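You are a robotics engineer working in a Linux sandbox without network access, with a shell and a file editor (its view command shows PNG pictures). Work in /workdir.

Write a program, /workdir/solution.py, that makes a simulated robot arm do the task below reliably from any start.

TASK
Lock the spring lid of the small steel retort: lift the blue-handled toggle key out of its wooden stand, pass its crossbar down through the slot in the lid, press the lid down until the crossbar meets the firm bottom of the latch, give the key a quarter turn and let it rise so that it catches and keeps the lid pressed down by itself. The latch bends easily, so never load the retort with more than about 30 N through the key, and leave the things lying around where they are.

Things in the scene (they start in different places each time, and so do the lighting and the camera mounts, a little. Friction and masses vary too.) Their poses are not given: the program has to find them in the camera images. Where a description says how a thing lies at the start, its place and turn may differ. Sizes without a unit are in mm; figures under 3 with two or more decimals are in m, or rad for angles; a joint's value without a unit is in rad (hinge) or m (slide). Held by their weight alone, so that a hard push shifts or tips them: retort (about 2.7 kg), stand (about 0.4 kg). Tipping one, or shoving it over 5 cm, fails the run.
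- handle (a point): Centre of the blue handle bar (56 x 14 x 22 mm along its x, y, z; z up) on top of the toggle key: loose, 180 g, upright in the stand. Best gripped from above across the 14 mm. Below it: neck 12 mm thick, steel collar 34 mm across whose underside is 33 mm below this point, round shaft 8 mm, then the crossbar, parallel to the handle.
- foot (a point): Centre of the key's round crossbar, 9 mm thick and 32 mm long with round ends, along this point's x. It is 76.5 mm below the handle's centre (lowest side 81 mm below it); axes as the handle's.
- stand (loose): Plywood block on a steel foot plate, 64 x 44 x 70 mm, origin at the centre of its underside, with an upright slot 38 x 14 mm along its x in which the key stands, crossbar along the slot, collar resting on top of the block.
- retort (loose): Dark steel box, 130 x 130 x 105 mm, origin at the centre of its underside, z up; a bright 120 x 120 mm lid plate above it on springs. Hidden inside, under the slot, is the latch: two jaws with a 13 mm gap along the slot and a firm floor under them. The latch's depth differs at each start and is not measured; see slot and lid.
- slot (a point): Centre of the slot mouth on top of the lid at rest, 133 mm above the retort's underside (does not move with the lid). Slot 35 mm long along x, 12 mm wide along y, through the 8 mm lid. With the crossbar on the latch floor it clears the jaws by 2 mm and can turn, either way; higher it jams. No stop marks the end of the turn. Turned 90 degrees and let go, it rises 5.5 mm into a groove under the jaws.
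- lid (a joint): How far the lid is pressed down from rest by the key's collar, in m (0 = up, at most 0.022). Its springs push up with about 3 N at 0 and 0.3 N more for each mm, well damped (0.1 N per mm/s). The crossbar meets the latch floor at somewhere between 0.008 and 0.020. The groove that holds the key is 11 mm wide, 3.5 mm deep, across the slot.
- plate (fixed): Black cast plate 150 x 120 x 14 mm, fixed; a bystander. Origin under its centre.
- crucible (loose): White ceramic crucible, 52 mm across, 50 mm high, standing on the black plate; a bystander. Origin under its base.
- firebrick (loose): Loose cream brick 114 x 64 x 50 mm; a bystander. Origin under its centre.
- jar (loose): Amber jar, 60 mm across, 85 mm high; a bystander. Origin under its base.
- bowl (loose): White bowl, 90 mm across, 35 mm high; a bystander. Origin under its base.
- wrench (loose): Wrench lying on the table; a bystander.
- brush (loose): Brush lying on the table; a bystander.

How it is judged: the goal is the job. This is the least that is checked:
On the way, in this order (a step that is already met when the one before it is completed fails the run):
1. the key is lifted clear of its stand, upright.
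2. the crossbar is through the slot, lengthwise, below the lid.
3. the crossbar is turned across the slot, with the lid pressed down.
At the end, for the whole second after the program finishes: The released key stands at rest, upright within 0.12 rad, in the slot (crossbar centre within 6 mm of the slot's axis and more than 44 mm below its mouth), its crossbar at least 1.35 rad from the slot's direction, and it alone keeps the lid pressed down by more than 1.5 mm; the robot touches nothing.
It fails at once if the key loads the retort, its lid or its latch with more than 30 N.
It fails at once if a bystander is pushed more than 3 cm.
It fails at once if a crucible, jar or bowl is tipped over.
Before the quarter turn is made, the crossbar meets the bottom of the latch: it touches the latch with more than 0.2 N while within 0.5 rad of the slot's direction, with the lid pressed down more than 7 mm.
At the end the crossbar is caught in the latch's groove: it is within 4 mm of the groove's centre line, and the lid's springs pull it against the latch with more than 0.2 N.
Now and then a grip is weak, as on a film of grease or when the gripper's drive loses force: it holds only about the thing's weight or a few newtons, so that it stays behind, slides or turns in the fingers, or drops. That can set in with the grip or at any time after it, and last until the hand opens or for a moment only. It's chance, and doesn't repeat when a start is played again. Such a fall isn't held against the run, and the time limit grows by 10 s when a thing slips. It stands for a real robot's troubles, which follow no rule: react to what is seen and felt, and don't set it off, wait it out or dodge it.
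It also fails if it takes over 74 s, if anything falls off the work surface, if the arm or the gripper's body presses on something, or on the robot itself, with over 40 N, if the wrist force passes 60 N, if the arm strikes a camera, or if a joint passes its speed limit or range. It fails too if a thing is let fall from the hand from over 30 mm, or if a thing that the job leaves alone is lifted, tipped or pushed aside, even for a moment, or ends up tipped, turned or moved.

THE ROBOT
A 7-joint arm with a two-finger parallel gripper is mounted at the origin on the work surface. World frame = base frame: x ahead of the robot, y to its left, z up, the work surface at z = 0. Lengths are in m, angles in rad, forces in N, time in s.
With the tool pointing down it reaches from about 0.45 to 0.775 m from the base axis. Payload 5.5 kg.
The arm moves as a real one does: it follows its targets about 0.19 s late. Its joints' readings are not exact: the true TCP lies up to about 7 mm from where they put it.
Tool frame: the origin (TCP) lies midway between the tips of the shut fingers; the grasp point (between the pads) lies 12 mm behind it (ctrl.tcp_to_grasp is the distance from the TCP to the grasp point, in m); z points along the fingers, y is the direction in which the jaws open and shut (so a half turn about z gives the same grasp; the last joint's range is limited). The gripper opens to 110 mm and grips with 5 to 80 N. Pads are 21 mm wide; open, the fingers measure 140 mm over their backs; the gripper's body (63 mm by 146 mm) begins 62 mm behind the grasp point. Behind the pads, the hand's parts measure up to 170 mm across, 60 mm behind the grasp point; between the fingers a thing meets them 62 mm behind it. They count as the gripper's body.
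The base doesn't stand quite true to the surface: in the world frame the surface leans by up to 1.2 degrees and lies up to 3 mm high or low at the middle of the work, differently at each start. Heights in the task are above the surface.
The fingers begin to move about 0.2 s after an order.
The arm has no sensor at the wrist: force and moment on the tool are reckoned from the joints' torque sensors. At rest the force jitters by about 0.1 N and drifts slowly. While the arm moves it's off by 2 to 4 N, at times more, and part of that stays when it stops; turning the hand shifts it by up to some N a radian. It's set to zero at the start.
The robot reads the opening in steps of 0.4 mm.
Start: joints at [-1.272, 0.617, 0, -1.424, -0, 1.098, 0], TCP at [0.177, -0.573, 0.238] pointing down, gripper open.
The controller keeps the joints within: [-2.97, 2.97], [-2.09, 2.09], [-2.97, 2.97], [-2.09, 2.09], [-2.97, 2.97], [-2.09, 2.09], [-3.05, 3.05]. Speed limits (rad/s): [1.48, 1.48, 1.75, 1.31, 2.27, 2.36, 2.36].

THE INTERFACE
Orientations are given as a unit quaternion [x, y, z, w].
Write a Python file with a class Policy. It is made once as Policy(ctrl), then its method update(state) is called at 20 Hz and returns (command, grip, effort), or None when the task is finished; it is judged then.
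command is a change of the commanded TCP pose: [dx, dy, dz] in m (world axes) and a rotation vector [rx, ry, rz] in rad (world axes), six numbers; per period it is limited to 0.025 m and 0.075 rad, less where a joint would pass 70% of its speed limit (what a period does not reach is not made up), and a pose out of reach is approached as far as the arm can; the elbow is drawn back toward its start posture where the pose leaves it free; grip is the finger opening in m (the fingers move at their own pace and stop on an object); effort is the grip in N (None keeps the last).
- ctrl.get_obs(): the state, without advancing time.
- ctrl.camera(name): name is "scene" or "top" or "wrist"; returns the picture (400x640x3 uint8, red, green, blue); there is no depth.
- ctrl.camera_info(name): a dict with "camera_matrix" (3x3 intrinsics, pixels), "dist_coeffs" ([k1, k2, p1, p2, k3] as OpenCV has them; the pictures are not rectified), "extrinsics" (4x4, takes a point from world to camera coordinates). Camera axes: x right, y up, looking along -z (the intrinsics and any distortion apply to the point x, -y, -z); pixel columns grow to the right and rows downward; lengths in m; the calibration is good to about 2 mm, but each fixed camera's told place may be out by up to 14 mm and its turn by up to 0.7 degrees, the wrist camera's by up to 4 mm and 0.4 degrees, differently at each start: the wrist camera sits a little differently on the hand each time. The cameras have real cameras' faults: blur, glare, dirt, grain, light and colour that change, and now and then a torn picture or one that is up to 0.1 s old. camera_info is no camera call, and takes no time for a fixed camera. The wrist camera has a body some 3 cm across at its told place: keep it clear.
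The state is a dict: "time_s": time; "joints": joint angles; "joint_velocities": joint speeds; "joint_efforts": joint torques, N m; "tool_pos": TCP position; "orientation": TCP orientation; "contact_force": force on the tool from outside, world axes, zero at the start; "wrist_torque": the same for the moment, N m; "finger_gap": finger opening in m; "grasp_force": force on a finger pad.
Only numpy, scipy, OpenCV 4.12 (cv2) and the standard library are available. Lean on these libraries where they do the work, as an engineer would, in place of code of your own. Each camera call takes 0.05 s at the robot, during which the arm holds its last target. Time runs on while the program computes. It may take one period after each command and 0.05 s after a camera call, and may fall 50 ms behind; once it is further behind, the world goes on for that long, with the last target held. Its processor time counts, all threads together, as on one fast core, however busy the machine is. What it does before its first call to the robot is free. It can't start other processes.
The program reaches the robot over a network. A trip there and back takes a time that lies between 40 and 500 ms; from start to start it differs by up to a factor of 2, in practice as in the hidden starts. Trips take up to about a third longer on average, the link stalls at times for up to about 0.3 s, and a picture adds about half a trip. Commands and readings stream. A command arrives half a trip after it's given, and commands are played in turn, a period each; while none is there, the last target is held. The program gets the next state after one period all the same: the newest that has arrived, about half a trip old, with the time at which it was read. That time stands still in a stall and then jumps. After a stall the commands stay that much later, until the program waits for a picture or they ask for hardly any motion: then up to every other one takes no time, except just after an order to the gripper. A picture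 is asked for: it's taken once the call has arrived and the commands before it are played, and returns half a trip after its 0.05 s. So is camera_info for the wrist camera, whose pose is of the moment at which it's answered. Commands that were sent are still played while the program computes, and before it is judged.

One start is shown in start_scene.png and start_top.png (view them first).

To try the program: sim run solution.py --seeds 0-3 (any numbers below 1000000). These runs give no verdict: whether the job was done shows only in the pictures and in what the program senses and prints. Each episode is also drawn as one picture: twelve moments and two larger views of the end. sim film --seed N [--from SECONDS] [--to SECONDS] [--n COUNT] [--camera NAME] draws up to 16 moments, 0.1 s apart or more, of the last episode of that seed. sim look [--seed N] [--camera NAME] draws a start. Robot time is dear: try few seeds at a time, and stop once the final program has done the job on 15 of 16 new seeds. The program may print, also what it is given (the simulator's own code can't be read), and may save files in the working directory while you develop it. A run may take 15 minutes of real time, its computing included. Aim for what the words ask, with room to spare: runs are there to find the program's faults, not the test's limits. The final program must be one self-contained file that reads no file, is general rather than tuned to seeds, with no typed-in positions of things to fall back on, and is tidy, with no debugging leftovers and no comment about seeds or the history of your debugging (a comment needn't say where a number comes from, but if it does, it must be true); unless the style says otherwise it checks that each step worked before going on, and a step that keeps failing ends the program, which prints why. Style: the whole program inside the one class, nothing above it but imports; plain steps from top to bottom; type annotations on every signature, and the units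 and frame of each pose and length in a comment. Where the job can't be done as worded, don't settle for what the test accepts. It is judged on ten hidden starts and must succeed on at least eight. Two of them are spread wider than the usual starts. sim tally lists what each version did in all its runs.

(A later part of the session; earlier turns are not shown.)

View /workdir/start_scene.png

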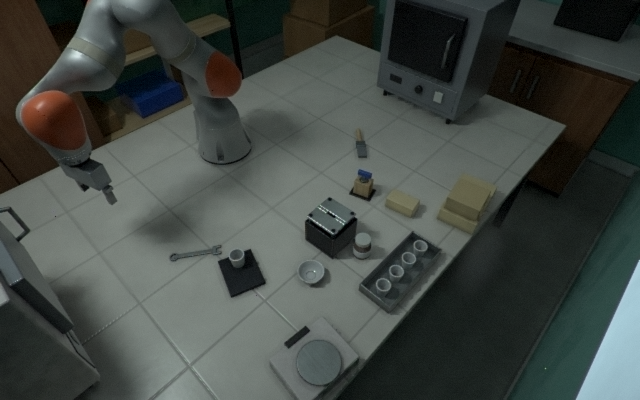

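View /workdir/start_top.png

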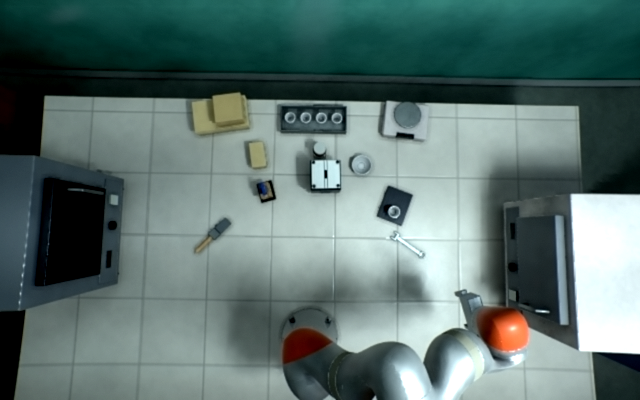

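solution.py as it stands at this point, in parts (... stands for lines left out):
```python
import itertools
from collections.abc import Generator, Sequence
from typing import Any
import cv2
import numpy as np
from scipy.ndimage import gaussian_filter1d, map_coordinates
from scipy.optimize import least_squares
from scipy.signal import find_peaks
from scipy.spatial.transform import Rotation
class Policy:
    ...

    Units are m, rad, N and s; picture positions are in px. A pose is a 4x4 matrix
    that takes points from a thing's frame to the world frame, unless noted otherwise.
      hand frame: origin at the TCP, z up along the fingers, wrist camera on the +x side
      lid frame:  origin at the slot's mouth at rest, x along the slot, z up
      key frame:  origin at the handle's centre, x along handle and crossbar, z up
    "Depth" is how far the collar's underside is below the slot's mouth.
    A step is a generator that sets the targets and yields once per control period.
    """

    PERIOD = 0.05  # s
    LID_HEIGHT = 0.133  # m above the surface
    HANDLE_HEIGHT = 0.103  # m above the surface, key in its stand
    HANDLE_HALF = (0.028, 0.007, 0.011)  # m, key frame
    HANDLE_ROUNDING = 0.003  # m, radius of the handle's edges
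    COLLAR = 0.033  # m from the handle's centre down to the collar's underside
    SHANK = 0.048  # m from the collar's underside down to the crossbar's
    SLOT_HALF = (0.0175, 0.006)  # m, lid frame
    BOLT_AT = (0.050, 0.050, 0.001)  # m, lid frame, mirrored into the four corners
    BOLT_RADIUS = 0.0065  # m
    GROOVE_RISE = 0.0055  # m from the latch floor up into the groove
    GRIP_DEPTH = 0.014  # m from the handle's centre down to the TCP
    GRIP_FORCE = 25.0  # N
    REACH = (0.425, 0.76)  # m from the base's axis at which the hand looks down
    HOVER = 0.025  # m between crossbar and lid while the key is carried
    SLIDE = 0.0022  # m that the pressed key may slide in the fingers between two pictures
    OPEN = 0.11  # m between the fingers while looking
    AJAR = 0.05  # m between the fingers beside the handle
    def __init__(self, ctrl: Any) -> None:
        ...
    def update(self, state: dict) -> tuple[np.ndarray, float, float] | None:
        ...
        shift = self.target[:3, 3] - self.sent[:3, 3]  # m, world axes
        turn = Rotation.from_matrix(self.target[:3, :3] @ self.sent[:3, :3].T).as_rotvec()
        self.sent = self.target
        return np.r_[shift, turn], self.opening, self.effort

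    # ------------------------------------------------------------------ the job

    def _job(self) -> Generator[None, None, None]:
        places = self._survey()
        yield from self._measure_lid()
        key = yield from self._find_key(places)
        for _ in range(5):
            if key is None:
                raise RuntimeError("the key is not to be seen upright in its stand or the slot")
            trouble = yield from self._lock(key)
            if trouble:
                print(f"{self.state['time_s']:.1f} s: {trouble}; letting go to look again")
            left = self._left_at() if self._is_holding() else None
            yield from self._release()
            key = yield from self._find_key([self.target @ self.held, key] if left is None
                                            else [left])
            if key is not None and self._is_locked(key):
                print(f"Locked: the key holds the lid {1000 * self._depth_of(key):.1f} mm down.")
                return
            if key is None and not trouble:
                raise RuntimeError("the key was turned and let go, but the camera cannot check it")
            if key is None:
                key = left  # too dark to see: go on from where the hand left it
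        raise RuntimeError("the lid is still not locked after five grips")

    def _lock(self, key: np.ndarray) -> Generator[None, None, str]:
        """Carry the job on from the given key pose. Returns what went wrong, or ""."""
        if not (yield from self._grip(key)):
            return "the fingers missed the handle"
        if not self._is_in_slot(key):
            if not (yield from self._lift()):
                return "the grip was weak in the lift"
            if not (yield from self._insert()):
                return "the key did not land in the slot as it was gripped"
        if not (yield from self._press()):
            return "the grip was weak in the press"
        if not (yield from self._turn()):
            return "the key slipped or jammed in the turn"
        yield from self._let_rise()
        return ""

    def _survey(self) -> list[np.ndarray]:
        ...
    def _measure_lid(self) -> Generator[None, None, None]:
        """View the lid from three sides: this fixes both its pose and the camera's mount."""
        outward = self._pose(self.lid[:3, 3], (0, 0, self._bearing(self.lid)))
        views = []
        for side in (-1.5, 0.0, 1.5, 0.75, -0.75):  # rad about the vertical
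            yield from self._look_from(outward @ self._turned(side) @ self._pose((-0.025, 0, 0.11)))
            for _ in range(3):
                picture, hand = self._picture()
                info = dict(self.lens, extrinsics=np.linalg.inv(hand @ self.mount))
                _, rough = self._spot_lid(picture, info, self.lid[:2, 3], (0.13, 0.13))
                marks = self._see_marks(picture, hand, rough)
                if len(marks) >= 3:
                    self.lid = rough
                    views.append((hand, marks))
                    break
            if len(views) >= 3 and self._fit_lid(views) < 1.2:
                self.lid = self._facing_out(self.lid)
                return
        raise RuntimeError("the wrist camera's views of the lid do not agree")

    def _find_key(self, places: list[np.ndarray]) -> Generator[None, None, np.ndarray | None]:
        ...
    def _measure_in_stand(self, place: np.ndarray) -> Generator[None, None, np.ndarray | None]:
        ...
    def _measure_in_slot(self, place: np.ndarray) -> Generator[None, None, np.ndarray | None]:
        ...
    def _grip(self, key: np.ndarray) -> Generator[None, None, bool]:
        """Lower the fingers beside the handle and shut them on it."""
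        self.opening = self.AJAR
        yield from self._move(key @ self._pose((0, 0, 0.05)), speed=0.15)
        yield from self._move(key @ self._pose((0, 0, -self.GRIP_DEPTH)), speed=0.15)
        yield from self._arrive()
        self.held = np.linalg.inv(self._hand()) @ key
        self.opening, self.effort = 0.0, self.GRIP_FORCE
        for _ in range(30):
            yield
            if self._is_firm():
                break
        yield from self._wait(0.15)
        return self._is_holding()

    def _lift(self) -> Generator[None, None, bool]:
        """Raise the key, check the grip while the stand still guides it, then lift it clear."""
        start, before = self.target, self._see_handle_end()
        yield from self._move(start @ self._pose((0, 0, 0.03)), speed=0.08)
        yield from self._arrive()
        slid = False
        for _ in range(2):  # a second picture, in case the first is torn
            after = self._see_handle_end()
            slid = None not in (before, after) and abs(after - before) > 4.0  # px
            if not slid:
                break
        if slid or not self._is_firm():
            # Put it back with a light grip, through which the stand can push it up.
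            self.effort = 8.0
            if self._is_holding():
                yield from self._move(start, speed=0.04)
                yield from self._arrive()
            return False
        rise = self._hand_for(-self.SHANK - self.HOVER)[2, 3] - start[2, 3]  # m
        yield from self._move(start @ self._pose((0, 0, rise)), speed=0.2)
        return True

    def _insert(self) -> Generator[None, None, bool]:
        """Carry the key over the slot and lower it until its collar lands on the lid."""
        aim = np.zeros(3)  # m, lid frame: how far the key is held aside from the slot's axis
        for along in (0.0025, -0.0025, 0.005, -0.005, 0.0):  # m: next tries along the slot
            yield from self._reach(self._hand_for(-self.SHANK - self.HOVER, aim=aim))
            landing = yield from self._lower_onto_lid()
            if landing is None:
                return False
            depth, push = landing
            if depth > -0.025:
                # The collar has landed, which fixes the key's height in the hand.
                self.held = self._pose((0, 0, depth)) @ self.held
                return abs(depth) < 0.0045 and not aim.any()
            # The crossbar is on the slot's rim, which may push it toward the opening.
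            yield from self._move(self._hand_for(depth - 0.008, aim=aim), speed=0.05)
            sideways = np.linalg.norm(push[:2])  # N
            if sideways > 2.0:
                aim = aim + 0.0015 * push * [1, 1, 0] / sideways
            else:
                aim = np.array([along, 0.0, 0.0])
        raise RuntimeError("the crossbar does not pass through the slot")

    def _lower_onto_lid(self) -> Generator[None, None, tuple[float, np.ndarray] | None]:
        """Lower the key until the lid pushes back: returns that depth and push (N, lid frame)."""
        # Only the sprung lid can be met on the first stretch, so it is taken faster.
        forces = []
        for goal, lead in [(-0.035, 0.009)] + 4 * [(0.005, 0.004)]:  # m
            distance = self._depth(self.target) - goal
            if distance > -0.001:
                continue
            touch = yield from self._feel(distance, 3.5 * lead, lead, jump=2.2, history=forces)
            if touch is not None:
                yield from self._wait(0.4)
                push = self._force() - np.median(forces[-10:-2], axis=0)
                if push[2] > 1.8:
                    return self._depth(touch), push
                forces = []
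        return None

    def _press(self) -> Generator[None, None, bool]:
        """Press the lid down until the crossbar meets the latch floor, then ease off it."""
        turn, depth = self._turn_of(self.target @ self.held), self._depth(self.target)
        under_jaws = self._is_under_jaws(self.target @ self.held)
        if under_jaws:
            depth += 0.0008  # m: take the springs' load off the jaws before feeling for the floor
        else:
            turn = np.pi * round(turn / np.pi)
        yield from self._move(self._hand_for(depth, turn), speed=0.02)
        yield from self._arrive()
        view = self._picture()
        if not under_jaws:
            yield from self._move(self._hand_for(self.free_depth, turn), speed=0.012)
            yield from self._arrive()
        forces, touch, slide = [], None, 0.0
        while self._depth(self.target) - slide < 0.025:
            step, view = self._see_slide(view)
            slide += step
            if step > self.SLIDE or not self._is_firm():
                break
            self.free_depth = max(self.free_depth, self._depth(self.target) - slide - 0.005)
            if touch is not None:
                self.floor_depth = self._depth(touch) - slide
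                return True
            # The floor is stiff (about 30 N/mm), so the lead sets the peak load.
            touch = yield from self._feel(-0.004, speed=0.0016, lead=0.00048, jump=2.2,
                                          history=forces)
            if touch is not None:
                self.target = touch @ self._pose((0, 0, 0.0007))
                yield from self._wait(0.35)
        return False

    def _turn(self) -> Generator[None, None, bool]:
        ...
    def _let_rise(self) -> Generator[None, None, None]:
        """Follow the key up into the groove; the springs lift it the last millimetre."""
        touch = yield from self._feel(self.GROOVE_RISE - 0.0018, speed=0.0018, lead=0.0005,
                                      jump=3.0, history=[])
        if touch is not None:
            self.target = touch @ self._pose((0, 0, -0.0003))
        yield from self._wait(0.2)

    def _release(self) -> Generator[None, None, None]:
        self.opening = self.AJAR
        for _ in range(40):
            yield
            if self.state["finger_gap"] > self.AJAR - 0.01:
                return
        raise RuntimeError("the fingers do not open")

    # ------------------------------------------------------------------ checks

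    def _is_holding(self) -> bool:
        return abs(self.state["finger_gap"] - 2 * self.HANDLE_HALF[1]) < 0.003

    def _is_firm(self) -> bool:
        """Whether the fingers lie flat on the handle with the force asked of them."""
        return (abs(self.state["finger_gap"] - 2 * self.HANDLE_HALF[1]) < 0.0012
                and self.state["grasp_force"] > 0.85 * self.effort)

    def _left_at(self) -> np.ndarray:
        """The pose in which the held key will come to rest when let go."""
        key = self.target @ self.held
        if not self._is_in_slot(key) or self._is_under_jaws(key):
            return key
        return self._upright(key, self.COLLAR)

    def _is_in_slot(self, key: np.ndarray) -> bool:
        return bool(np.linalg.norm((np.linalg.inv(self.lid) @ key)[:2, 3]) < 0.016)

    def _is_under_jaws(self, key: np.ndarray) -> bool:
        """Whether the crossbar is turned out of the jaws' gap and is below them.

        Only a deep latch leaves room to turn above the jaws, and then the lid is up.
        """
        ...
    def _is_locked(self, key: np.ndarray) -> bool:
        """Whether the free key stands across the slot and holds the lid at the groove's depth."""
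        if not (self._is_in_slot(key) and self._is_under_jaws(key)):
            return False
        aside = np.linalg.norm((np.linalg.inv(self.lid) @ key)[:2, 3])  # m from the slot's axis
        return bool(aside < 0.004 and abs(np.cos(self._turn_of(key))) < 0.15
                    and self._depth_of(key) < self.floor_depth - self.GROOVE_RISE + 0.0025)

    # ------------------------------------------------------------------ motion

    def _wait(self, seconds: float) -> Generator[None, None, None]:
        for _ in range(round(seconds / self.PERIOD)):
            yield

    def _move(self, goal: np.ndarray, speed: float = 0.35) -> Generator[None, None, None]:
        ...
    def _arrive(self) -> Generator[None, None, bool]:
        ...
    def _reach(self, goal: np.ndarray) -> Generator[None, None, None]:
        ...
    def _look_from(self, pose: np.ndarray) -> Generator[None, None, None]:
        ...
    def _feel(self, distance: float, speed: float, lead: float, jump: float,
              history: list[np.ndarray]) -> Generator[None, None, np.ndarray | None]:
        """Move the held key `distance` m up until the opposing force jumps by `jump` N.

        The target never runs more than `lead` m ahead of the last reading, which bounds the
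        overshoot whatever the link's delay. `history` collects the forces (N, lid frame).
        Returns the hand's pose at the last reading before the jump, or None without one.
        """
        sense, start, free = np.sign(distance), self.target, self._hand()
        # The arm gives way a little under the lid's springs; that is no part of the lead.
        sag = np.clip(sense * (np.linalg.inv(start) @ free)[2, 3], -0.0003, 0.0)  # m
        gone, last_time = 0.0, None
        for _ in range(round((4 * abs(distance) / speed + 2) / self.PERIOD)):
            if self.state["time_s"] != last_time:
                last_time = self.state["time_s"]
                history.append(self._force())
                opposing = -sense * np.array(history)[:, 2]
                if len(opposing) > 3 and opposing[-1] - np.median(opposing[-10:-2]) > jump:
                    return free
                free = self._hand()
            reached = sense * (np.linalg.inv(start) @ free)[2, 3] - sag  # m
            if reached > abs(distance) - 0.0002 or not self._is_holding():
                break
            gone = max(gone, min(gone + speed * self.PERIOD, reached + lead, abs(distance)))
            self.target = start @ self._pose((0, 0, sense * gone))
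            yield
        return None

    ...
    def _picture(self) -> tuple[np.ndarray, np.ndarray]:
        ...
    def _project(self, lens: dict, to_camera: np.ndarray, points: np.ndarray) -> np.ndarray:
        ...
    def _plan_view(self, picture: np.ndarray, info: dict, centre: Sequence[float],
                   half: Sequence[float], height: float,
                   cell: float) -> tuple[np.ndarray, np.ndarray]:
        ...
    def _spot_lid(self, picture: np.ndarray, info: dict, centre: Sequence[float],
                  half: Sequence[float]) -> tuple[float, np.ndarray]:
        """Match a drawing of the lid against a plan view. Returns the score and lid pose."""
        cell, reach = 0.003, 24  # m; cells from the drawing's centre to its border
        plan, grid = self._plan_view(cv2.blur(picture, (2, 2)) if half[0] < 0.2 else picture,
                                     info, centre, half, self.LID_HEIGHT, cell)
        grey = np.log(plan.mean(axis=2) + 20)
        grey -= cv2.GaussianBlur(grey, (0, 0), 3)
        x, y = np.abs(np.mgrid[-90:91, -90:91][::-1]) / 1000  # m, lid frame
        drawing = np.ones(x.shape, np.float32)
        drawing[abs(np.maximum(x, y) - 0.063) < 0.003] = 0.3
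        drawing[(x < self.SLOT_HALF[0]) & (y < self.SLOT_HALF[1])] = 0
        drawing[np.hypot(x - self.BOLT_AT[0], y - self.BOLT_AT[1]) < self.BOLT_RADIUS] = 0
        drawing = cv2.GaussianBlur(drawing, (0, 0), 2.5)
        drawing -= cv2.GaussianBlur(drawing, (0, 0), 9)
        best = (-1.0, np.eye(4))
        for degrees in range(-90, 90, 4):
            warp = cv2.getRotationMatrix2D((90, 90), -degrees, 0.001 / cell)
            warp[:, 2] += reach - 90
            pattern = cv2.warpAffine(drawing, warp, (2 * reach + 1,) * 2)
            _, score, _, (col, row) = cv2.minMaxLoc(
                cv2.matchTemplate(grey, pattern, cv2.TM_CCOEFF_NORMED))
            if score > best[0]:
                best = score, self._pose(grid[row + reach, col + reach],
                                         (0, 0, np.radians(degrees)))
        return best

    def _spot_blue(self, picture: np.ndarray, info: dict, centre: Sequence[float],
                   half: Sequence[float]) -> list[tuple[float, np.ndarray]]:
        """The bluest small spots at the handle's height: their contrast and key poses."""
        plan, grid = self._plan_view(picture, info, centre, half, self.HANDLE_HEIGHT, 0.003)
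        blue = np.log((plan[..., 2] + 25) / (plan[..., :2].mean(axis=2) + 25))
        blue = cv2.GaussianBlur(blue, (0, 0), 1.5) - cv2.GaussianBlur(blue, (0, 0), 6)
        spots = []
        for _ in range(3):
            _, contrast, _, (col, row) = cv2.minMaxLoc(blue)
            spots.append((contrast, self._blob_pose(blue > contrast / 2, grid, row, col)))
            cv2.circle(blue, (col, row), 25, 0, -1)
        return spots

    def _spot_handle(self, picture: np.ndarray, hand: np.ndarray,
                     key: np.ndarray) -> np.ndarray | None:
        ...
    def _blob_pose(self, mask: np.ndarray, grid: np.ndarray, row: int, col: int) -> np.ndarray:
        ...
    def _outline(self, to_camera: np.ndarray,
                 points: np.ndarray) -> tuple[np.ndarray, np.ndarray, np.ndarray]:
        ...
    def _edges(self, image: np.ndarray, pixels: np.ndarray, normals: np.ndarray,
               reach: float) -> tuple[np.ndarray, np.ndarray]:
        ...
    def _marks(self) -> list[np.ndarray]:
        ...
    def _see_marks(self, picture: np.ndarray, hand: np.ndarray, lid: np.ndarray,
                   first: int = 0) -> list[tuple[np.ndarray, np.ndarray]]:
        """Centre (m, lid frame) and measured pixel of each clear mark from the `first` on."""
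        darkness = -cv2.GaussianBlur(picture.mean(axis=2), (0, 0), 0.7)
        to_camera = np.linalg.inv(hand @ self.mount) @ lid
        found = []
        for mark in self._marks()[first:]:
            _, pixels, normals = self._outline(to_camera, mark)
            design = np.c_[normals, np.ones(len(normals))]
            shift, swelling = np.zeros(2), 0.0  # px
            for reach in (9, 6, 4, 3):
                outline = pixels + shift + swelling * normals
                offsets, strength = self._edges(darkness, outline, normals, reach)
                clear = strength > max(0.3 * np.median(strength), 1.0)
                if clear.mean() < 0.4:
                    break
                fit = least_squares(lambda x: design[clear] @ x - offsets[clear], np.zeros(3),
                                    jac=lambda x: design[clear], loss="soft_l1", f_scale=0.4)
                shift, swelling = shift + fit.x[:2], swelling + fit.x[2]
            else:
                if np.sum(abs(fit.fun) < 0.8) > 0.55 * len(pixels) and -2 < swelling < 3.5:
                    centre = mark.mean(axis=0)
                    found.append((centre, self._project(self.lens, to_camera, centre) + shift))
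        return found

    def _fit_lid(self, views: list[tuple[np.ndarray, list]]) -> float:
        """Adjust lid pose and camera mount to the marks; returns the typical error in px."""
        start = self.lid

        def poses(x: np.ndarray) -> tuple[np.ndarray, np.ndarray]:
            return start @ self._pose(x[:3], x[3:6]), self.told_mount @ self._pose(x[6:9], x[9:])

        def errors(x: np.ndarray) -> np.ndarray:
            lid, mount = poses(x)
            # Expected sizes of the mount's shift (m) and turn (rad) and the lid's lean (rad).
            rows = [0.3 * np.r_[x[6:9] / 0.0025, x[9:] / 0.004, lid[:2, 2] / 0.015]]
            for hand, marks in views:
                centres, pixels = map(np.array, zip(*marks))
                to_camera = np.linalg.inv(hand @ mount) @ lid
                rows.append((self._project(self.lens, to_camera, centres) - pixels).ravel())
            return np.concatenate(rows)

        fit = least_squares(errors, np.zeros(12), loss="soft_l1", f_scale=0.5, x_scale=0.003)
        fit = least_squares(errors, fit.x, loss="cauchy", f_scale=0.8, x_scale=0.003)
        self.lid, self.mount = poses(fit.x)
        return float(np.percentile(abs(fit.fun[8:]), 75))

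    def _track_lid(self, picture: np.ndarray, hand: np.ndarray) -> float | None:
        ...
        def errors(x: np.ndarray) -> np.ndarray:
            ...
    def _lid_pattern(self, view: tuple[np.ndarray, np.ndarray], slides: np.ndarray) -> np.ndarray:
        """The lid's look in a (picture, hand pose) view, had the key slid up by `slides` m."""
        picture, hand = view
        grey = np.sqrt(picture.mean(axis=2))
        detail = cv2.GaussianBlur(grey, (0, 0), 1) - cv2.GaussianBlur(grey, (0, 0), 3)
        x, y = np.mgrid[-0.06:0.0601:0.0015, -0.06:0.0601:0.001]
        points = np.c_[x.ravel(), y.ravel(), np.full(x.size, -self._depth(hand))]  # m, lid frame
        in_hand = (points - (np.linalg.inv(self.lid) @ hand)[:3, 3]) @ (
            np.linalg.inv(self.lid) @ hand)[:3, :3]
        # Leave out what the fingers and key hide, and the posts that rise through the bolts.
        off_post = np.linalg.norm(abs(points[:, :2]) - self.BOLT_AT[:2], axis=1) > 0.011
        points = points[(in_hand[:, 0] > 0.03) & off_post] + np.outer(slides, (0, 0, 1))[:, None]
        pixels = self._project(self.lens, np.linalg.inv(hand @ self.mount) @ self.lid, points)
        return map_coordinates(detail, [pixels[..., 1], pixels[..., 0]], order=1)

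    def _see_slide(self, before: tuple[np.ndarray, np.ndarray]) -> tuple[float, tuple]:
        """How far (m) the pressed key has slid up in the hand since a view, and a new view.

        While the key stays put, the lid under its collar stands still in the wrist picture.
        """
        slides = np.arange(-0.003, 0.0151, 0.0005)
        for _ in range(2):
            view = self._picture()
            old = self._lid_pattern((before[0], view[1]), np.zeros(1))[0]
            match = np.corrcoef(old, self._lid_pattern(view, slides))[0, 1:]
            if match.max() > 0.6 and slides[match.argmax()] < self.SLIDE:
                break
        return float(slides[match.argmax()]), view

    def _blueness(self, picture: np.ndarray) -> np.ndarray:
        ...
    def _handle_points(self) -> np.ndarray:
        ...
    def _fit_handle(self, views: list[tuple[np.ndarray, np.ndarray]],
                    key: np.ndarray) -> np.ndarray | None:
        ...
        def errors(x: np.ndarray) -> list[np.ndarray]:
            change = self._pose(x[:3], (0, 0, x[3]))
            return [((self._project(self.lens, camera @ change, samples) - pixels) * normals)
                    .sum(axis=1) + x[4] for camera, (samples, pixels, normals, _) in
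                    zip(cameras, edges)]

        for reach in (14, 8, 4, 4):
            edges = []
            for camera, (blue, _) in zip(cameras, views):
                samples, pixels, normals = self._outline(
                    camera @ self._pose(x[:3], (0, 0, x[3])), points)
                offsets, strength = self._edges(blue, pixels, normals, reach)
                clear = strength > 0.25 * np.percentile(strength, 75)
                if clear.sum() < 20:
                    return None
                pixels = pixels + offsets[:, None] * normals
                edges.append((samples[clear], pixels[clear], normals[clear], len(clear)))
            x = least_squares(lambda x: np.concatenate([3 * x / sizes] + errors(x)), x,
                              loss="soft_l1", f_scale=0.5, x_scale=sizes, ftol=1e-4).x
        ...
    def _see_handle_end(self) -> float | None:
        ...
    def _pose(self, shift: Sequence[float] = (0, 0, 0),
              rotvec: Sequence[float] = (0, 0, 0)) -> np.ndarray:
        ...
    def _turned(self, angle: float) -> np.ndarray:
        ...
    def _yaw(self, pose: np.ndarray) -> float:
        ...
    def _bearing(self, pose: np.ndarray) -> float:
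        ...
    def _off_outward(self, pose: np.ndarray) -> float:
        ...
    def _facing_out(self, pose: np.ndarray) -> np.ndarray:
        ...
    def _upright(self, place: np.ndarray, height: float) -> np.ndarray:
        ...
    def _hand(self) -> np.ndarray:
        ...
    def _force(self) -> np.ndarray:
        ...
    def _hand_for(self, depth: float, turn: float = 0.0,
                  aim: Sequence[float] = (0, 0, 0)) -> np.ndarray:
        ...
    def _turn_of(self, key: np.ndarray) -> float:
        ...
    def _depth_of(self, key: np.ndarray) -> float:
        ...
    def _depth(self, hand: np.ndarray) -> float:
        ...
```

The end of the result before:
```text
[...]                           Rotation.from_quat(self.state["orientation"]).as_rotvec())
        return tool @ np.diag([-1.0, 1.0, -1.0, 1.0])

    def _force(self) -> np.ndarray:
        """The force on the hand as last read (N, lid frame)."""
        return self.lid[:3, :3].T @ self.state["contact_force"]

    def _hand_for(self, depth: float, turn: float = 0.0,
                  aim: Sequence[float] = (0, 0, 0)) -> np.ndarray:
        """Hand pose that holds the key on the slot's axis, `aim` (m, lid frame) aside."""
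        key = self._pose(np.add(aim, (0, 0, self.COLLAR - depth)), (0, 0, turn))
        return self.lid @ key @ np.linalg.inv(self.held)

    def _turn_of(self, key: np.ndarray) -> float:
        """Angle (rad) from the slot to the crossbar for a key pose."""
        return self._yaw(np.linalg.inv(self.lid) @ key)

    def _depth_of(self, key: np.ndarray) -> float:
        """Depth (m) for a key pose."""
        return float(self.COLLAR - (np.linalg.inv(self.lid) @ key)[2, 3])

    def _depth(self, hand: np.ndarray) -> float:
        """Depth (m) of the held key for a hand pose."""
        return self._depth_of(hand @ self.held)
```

```bash
cd /workdir; python3 - <<'E'
s=open('solution.py').read()
def rep(a,b):
    global s
    assert s.count(a)==1,a
    s=s.replace(a,b)
def between(a,b,new):
    global s
    i=s.index(a);j=s.index(b,i);s=s[:i]+new+s[j:]
rep('''            if self._is_firm():
                break
        yield from self._wait(0.15)
        return self._is_holding()
''','''            if self.state["grasp_force"] > 2.0:  # N
                break
        yield from self._wait(0.25)
        return self._is_firm()
''')
rep('"the fingers missed the handle"','"the fingers did not get a firm hold of the handle"')
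rep("and self._depth_of(key) < self.floor_depth - self.GROOVE_RISE + 0.0025)","and -0.004 < too_deep < 0.0025)")
rep("        return bool(aside <","        too_deep = self._depth_of(key) - (self.floor_depth - self.GROOVE_RISE)  # m\n        return bool(aside <")
rep('''self._plan_view(cv2.blur(picture, (2, 2)) if half[0] < 0.2 else picture,
                                     info, centre''','''self._plan_view(picture, info, centre''')
rep("                _, rough = self._spot_lid(picture, info, self.lid[:2, 3], (0.13, 0.13))","                _, rough = self._spot_lid(cv2.blur(picture, (3, 3)), info,\n                                          self.lid[:2, 3], (0.13, 0.13))")
between("        found = []\n        for mark in self._marks()","    def _fit_lid(",'''
        def errors(x: np.ndarray, normals: np.ndarray, offsets: np.ndarray) -> np.ndarray:
            return normals @ x[:2] + x[2] - offsets  # x: the mark's shift and swelling, px

        found = []
        for mark in self._marks()[first:]:
            _, pixels, normals = self._outline(to_camera, mark)
            shift, swelling = np.zeros(2), 0.0  # px
            for reach in (9, 6, 4, 3):
                outline = pixels + shift + swelling * normals
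                offsets, strength = self._edges(darkness, outline, normals, reach)
                clear = strength > max(0.3 * np.median(strength), 1.0)
                if clear.mean() < 0.4:
                    break
                fit = least_squares(errors, np.zeros(3), args=(normals[clear], offsets[clear]),
                                    loss="soft_l1", f_scale=0.4)
                shift, swelling = shift + fit.x[:2], swelling + fit.x[2]
            else:
                if np.sum(abs(fit.fun) < 0.8) > 0.55 * len(pixels) and -2 < swelling < 3.5:
                    centre = mark.mean(axis=0)
                    found.append((centre, self._project(self.lens, to_camera, centre) + shift))
        return found

''')
rep('''                    zip(cameras, edges)]

''','''                    zip(cameras, edges)]

        def all_errors(x: np.ndarray) -> np.ndarray:
            return np.concatenate([3 * x / sizes] + errors(x))

''')
rep('''least_squares(lambda x: np.concatenate([3 * x / sizes] + errors(x)), x,
                              loss="soft_l1"''','''least_squares(all_errors, x, loss="soft_l1"''')
rep('''        in_hand = (points - (np.linalg.inv(self.lid) @ hand)[:3, 3]) @ (
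            np.linalg.inv(self.lid) @ hand)[:3, :3]
''','''        to_hand = np.linalg.inv(hand) @ self.lid
        ahead = points @ to_hand[0, :3] + to_hand[0, 3]  # m along the hand frame's x
''')
rep("(in_hand[:, 0] > 0.03)","(ahead > 0.03)")
rep("slides = np.arange(-0.003, 0.0151, 0.0005)","slides = np.arange(-0.003, 0.0151, 0.0005)  # m")
rep('''    A step is a generator''','''    A shift in `pose @ self._pose(shift)` is in m in that pose's own frame; one in
    `self._pose(shift) @ pose` is in the frame that the pose leads to. Speeds are in m/s.
    A step is a generator''')
rep("        forces, touch, slide = [], None, 0.0\n","        forces, touch, slide = [], None, 0.0  # N in the lid frame; hand pose; m up in the hand\n")
rep("            depth, push = landing\n","            depth, push = landing  # m; N, lid frame\n")
rep("        gone, last_time = 0.0, None\n","        gone, last_time = 0.0, None  # m that the target has moved; s\n")
rep("            self.effort = 8.0\n","            self.effort = 8.0  # N\n")
rep('''        for goal, lead in [(-0.035, 0.009)] + 4 * [(0.005, 0.004)]:  # m
            distance = self._depth(self.target) - goal
''','''        for goal, lead in [(-0.035, 0.009)] + 4 * [(0.005, 0.004)]:  # depth and lead, m
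            distance = self._depth(self.target) - goal  # m, up
''')
rep('''    def _release(self) -> Generator[None, None, None]:
''','''    def _release(self) -> Generator[None, None, None]:
        """Open the fingers clear of the handle."""
''')
rep('''    def _job(self) -> Generator[None, None, None]:
''','''    def _job(self) -> Generator[None, None, None]:
        """Find lid and key; lock, let go and look; after a slip, grip anew and carry on."""
''')
rep('''    def _is_holding(self) -> bool:
''','''    def _is_holding(self) -> bool:
        """Whether the fingers are about a handle's thickness apart."""
''')
rep('''    def _is_in_slot(self, key: np.ndarray) -> bool:
''','''    def _is_in_slot(self, key: np.ndarray) -> bool:
        """Whether a key pose is within the slot's length of its axis."""
''')
rep("within the slot's length of its axis","as near the slot's axis as a shaft in the slot must be")
open('solution.py','w').write(s)
E
awk 'length>100{print FILENAME": "FNR}' solution.py; grep -n lambda solution.py; sim run solution.py --seeds 200-207
```

```text
solution.py: 754
seed 200: ran (44.98 s, 0.33 s of it while the program computed)
  peaks (forces smoothed over 0.04 s; joint_speed as a share of its limit): {'wrist_N': 11.07, 'joint_speed': 0.52}
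  printed:
    Locked: the key holds the lid 5.1 mm down.
seed 201: ran (47.27 s, 0.33 s of it while the program computed)
  peaks (forces smoothed over 0.04 s; joint_speed as a share of its limit): {'wrist_N': 13.94, 'joint_speed': 0.52}
  printed:
    Locked: the key holds the lid 7.9 mm down.
seed 202: ran (49.21 s, 0.53 s of it while the program computed)
  peaks (forces smoothed over 0.04 s; joint_speed as a share of its limit): {'wrist_N': 13.25, 'joint_speed': 0.51}
  printed:
    Locked: the key holds the lid 12.3 mm down.
seed 203: ran (67.61 s, 0.73 s of it while the program computed)
  peaks (forces smoothed over 0.04 s; joint_speed as a share of its limit): {'wrist_N': 11.32, 'joint_speed': 0.52}
  printed:
    30.3 s: the grip was weak in the press; letting go to look again
    Locked: the key holds the lid 9.0 mm down.
seed 204: ran (48.73 s, 0.34 s of it while the program computed)
  peaks (forces smoothed over 0.04 s; joint_speed as a share of its limit): {'wrist_N': 15.18, 'joint_speed': 0.52}
  printed:
    Locked: the key holds the lid 9.8 mm down.
seed 205: ran (43.26 s, 0.54 s of it while the program computed)
  peaks (forces smoothed over 0.04 s; joint_speed as a share of its limit): {'wrist_N': 10.7, 'joint_speed': 0.52}
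  printed:
    Locked: the key holds the lid 3.6 mm down.
seed 206: ran (46.53 s, 0.49 s of it while the program computed)
  peaks (forces smoothed over 0.04 s; joint_speed as a share of its limit): {'wrist_N': 12.09, 'joint_speed': 0.52}
  printed:
    Locked: the key holds the lid 13.2 mm down.
seed 207: ran (44.55 s, 0.34 s of it while the program computed)
  peaks (forces smoothed over 0.04 s; joint_speed as a share of its limit): {'wrist_N': 12.37, 'joint_speed': 0.51}
  printed:
    Locked: the key holds the lid 6.4 mm down.
seed 200 drawn, picture: /workdir/pics/film_32_200.png
seed 201 drawn, picture: /workdir/pics/film_32_201.png
seed 202 drawn, picture: /workdir/pics/film_32_202.png
seed 203 drawn, picture: /workdir/pics/film_32_203.png
seed 204 drawn, picture: /workdir/pics/film_32_204.png
seed 205 drawn, picture: /workdir/pics/film_32_205.png
seed 206 drawn, picture: /workdir/pics/film_32_206.png
seed 207 drawn, picture: /workdir/pics/film_32_207.png
8 run
```

View /workdir/pics/film_32_203.png

```bash
cd /workdir; sim film --seed 203 --from 29 --to 67 --n 16 --camera wrist; sed -n 750,756p solution.py
```

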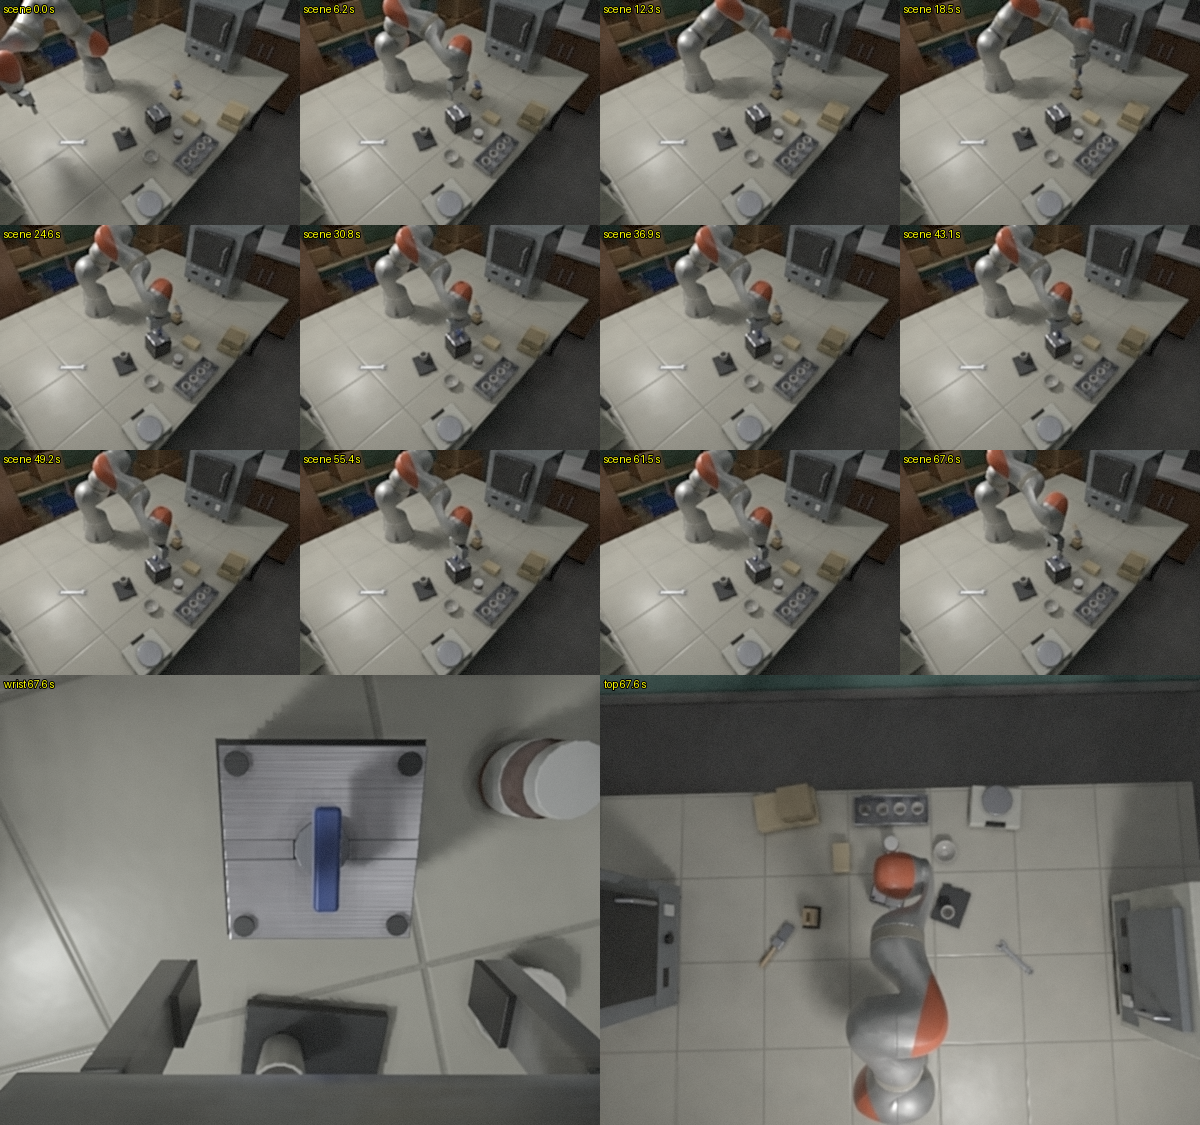

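```text
picture: /workdir/pics/part_0_203.png
                if clear.sum() < 20:
                    return None
                pixels = pixels + offsets[:, None] * normals
                edges.append((samples[clear], pixels[clear], normals[clear], len(clear)))
            x = least_squares(all_errors, x, loss="soft_l1", f_scale=0.5, x_scale=sizes, ftol=1e-4).x
        agreement = min(np.sum(abs(e) < 1.5) / edge[3] for e, edge in zip(errors(x), edges))
        return key @ self._pose(x[:3], (0, 0, x[3])) if agreement > 0.5 else None
```

View /workdir/pics/part_0_203.png

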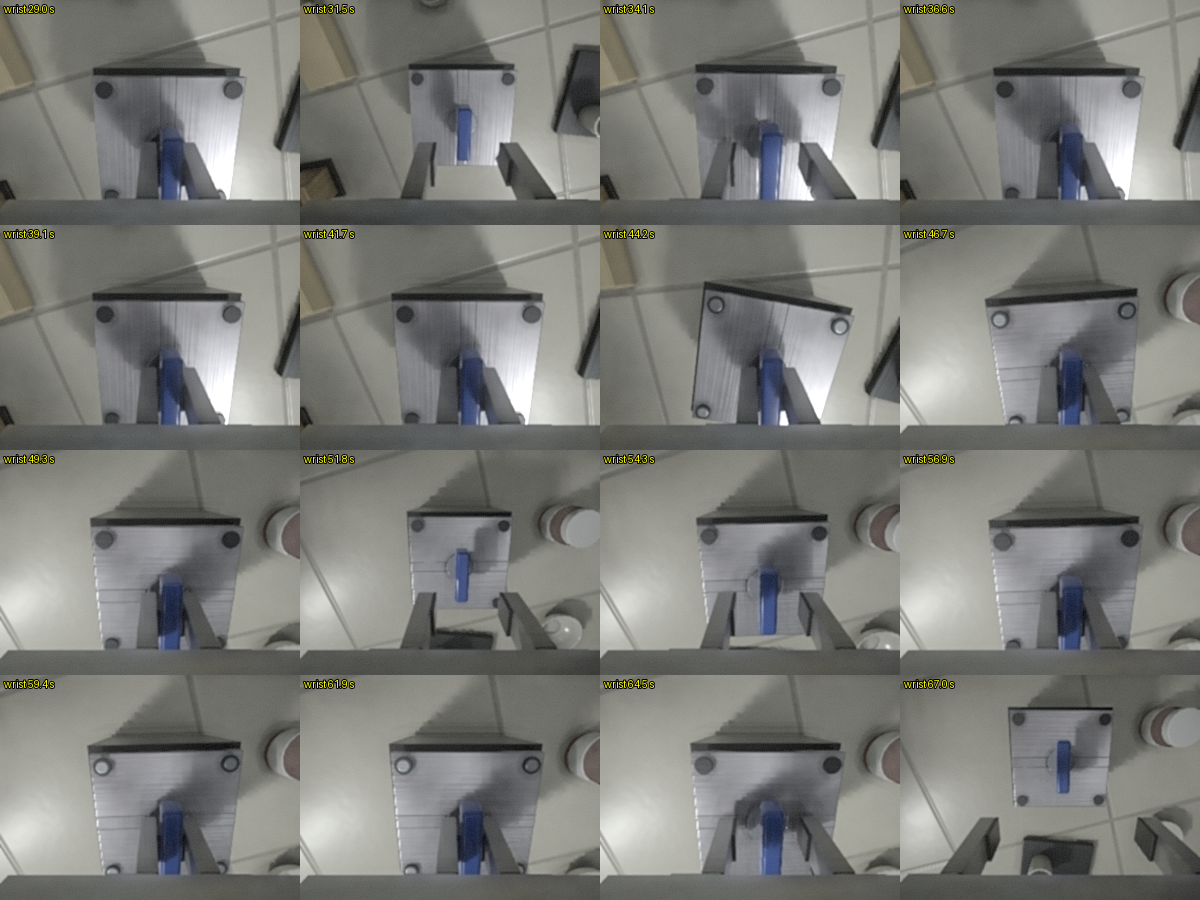

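```bash
cd /workdir; python3 - <<'E'
s=open('solution.py').read()
def rep(a,b):
    global s
    assert s.count(a)==1,a
    s=s.replace(a,b)
def between(a,b,new):
    global s
    i=s.index(a);j=s.index(b,i);s=s[:i]+new+s[j:]
between("        aside = np.linalg.norm(","    # ------------------------------------------------------------------ motion",'''        off_groove = (np.linalg.inv(self.lid) @ key)[0, 3]  # m along the slot
        too_deep = self._depth_of(key) - (self.floor_depth - self.GROOVE_RISE)  # m
        return bool(abs(off_groove) < 0.003 and abs(np.cos(self._turn_of(key))) < 0.1
                    and abs(too_deep) < 0.004)

''')
rep("            slide += step\n","            slide += step if abs(step) > 0.0012 else 0.0  # less is within the pictures' noise\n")
rep('''            if key is None:
                key = left''','''            if not trouble:
                print(f"{self.state['time_s']:.1f} s: the key is not seated in the groove")
            if key is None:
                key = left''')
rep('''loss="soft_l1", f_scale=0.5, x_scale=sizes, ftol=1e-4).x''','''loss="soft_l1", f_scale=0.5,
                              x_scale=sizes, ftol=1e-4).x''')
open('solution.py','w').write(s)
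E
sim run solution.py --seeds 300-307 | grep -v -e drawn -e printed
```

```text
seed 300: ran (53.13 s, 0.47 s of it while the program computed)
  peaks (forces smoothed over 0.04 s; joint_speed as a share of its limit): {'wrist_N': 16.05, 'joint_speed': 0.53}
    Locked: the key holds the lid 11.1 mm down.
seed 301: ran (49.47 s, 0.37 s of it while the program computed)
  peaks (forces smoothed over 0.04 s; joint_speed as a share of its limit): {'wrist_N': 13.36, 'joint_speed': 0.53}
    Locked: the key holds the lid 12.1 mm down.
seed 302: ran (42.65 s, 0.53 s of it while the program computed)
  peaks (forces smoothed over 0.04 s; joint_speed as a share of its limit): {'wrist_N': 10.63, 'joint_speed': 0.52}
    Locked: the key holds the lid 6.6 mm down.
seed 303: ran (46.56 s, 0.47 s of it while the program computed)
  peaks (forces smoothed over 0.04 s; joint_speed as a share of its limit): {'wrist_N': 10.63, 'joint_speed': 0.52}
    Locked: the key holds the lid 10.3 mm down.
seed 304: ran (50.41 s, 0.49 s of it while the program computed)
  peaks (forces smoothed over 0.04 s; joint_speed as a share of its limit): {'wrist_N': 14.19, 'joint_speed': 0.52}
    Locked: the key holds the lid 11.9 mm down.
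seed 305: ran (51.51 s, 0.47 s of it while the program computed)
  peaks (forces smoothed over 0.04 s; joint_speed as a share of its limit): {'wrist_N': 13.87, 'joint_speed': 0.52}
    Locked: the key holds the lid 12.7 mm down.
seed 306: ran (47.76 s, 0.32 s of it while the program computed)
  peaks (forces smoothed over 0.04 s; joint_speed as a share of its limit): {'wrist_N': 15.44, 'joint_speed': 0.53}
    Locked: the key holds the lid 11.2 mm down.
seed 307: ran (41.72 s, 0.43 s of it while the program computed)
  peaks (forces smoothed over 0.04 s; joint_speed as a share of its limit): {'wrist_N': 9.96, 'joint_speed': 0.52}
    Locked: the key holds the lid 4.3 mm down.
8 run
```

```bash
cd /workdir; sim run solution.py --seeds 308-315 | grep -v -e drawn -e printed; python3 -c "
import cv2,glob,numpy as np
ims=[cv2.resize(cv2.imread(sorted(glob.glob('pics/film_*_%d.png'%s))[-1])[675:,:600],(480,360)) for s in range(300,316)]
cv2.imwrite('m.png',np.vstack([np.hstack(ims[i:i+4]) for i in range(0,16,4)]))"; sim tally | tail -30
```

View /workdir/m.png

```text
seed 308: ran (51.28 s, 0.45 s of it while the program computed)
  peaks (forces smoothed over 0.04 s; joint_speed as a share of its limit): {'wrist_N': 13.02, 'joint_speed': 0.52}
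    29.2 s: the grip was weak in the press; letting go to look again
    Locked: the key holds the lid 7.5 mm down.
seed 309: ran (43.01 s, 0.34 s of it while the program computed)
  peaks (forces smoothed over 0.04 s; joint_speed as a share of its limit): {'wrist_N': 14.59, 'joint_speed': 0.52}
    Locked: the key holds the lid 3.8 mm down.
seed 310: ran (54.73 s, 0.38 s of it while the program computed)
  peaks (forces smoothed over 0.04 s; joint_speed as a share of its limit): {'wrist_N': 11.42, 'joint_speed': 0.51}
    16.0 s: the fingers did not get a firm hold of the handle; letting go to look again
    Locked: the key holds the lid 8.8 mm down.
seed 311: ran (46.98 s, 0.53 s of it while the program computed)
  peaks (forces smoothed over 0.04 s; joint_speed as a share of its limit): {'wrist_N': 14.16, 'joint_speed': 0.52}
    Locked: the key holds the lid 13.1 mm down.
seed 312: ran (65.73 s, 0.38 s of it while the program computed)
  peaks (forces smoothed over 0.04 s; joint_speed as a share of its limit): {'wrist_N': 13.67, 'joint_speed': 0.52}
    18.7 s: the grip was weak in the lift; letting go to look again
    35.8 s: the key did not land in the slot as it was gripped; letting go to look again
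    Locked: the key holds the lid 12.2 mm down.
seed 313: ran (41.36 s, 0.38 s of it while the program computed)
  peaks (forces smoothed over 0.04 s; joint_speed as a share of its limit): {'wrist_N': 11.41, 'joint_speed': 0.51}
    Locked: the key holds the lid 8.3 mm down.
seed 314: ran (53.62 s, 0.57 s of it while the program computed)
  peaks (forces smoothed over 0.04 s; joint_speed as a share of its limit): {'wrist_N': 14.99, 'joint_speed': 0.53}
    26.5 s: the key did not land in the slot as it was gripped; letting go to look again
    Locked: the key holds the lid 12.5 mm down.
seed 315: ran (39.39 s, 0.41 s of it while the program computed)
  peaks (forces smoothed over 0.04 s; joint_speed as a share of its limit): {'wrist_N': 9.16, 'joint_speed': 0.52}
    Locked: the key holds the lid 4.3 mm down.
8 run
version 1, probe.py: 1 runs, on seeds 0; peak wrist force 0 N, highest fall 0 mm, largest shift of a thing to be left alone 0 mm
version 2, explore.py: 3 runs, on seeds 0-2; peak wrist force 2 N, highest fall 0 mm, largest shift of a thing to be left alone 0 mm
version 3, ex2.py: 2 runs, on seeds 3-4; peak wrist force 31 N, highest fall 0 mm, largest shift of a thing to be left alone 0 mm
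version 4, dev.py: 3 runs, on seeds 4-6; peak wrist force 36 N, highest fall 0 mm, largest shift of a thing to be left alone 0 mm
version 5, dev.py: 6 runs, on seeds 5-10; peak wrist force 15 N, highest fall 0 mm, largest shift of a thing to be left alone 0 mm
version 6, dev.py: 6 runs, on seeds 5,8-9,11-13; peak wrist force 15 N, highest fall 0 mm, largest shift of a thing to be left alone 0 mm
version 7, dev2.py: 1 runs, on seeds 11; peak wrist force 16 N, highest fall 0 mm, largest shift of a thing to be left alone 0 mm
version 8, dev2.py: 1 runs, on seeds 14; peak wrist force 10 N, highest fall 0 mm, largest shift of a thing to be left alone 0 mm
version 9, dev2.py: 1 runs, on seeds 151; peak wrist force 12 N, highest fall 0 mm, largest shift of a thing to be left alone 0 mm
version 10, solution.py: 8 runs, on seeds 200-207; peak wrist force 15 N, highest fall 0 mm, largest shift of a thing to be left alone 0 mm
version 11, solution.py as it stands: 16 runs, on seeds 300-315; peak wrist force 16 N, highest fall 0 mm, largest shift of a thing to be left alone 0 mm
```

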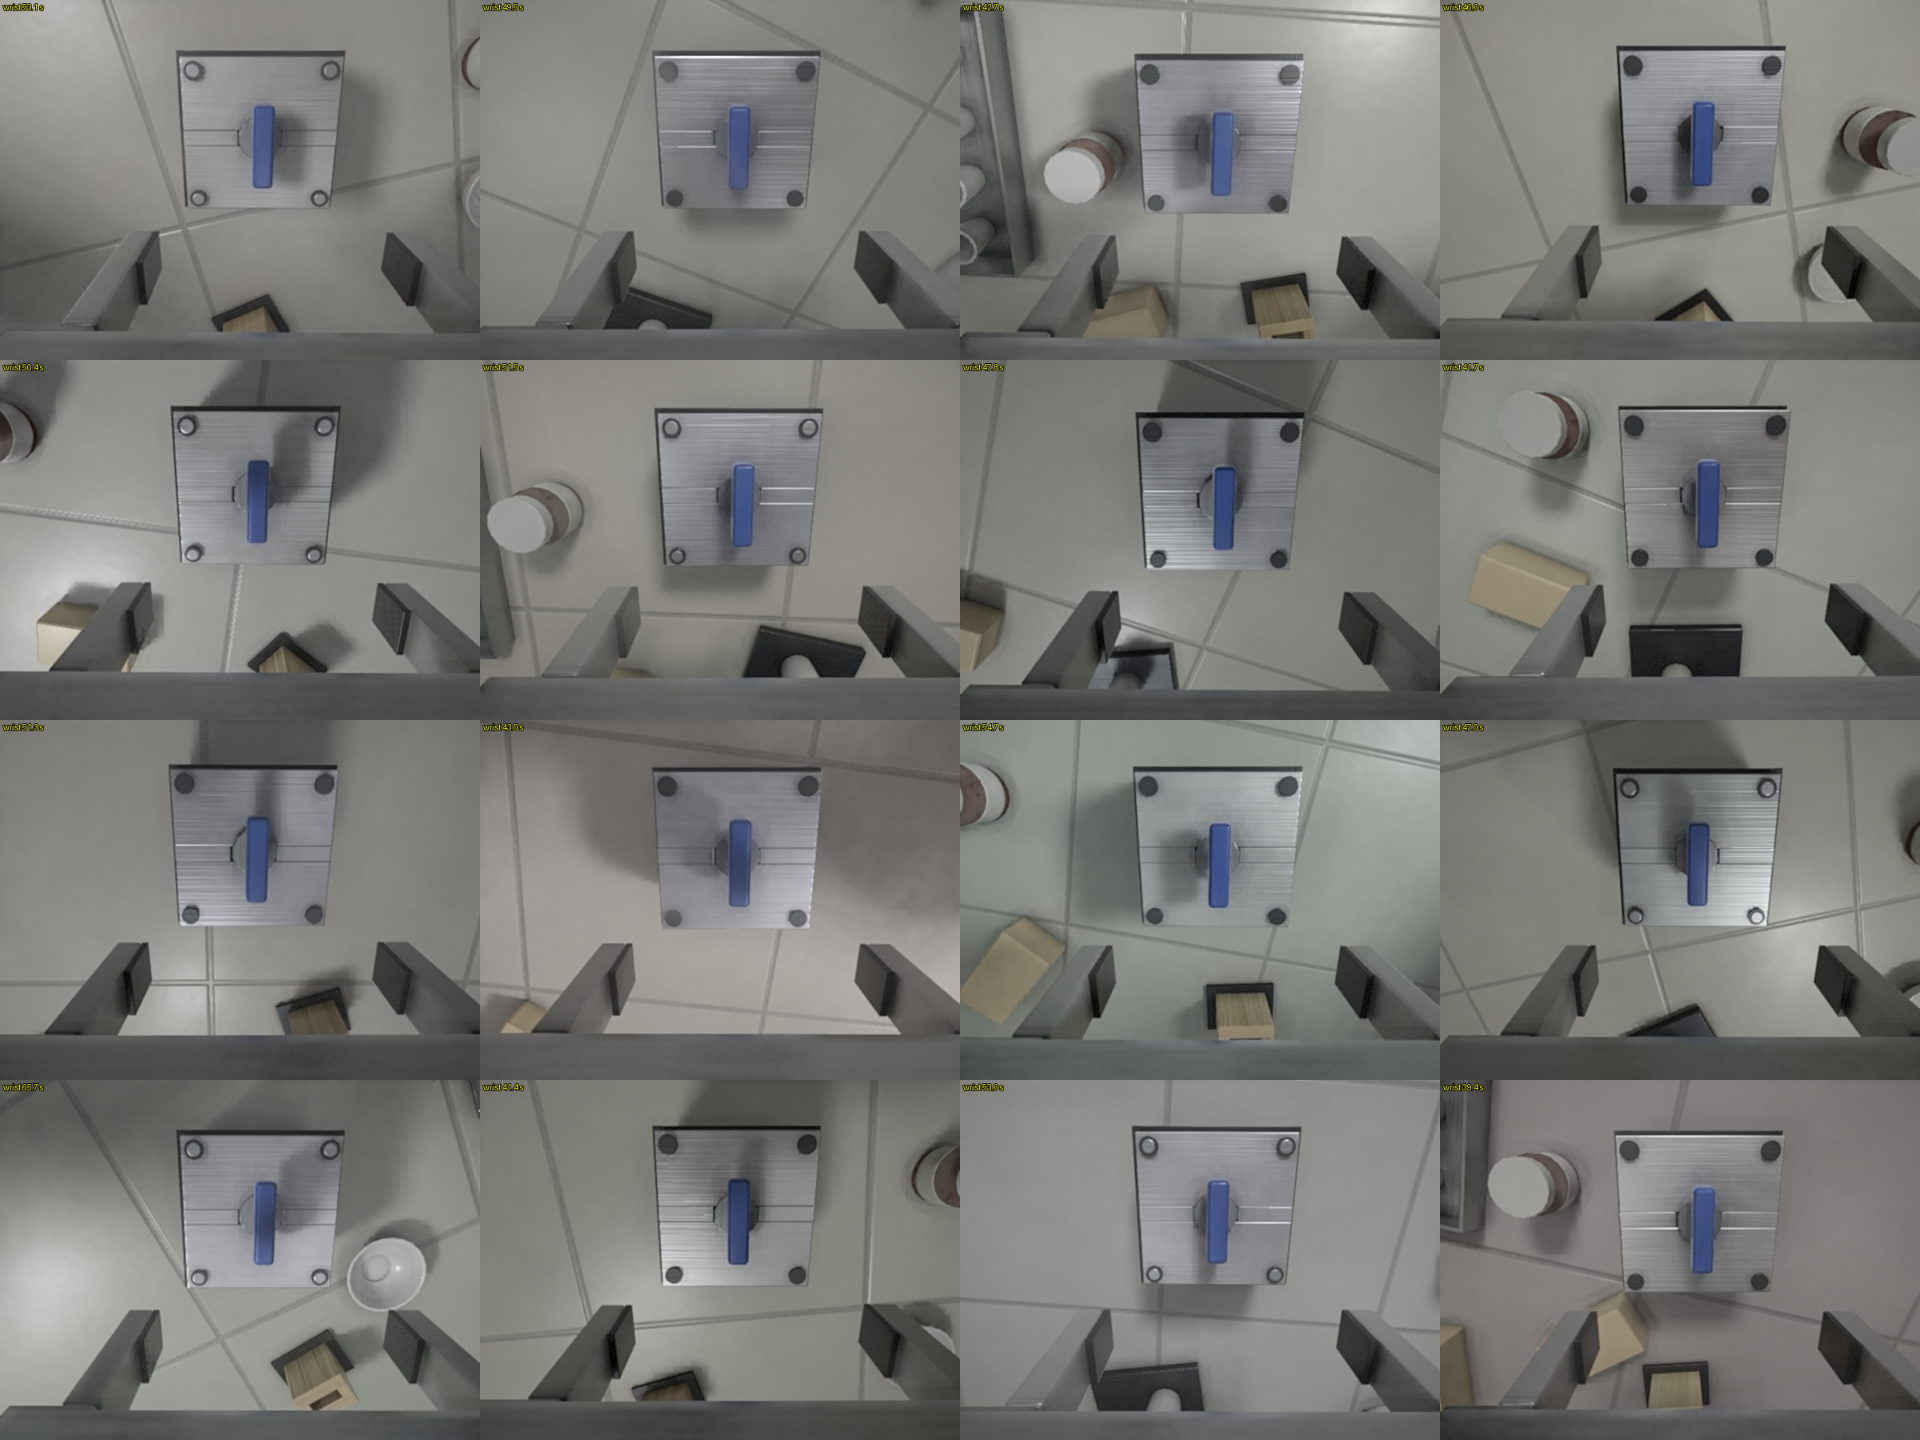

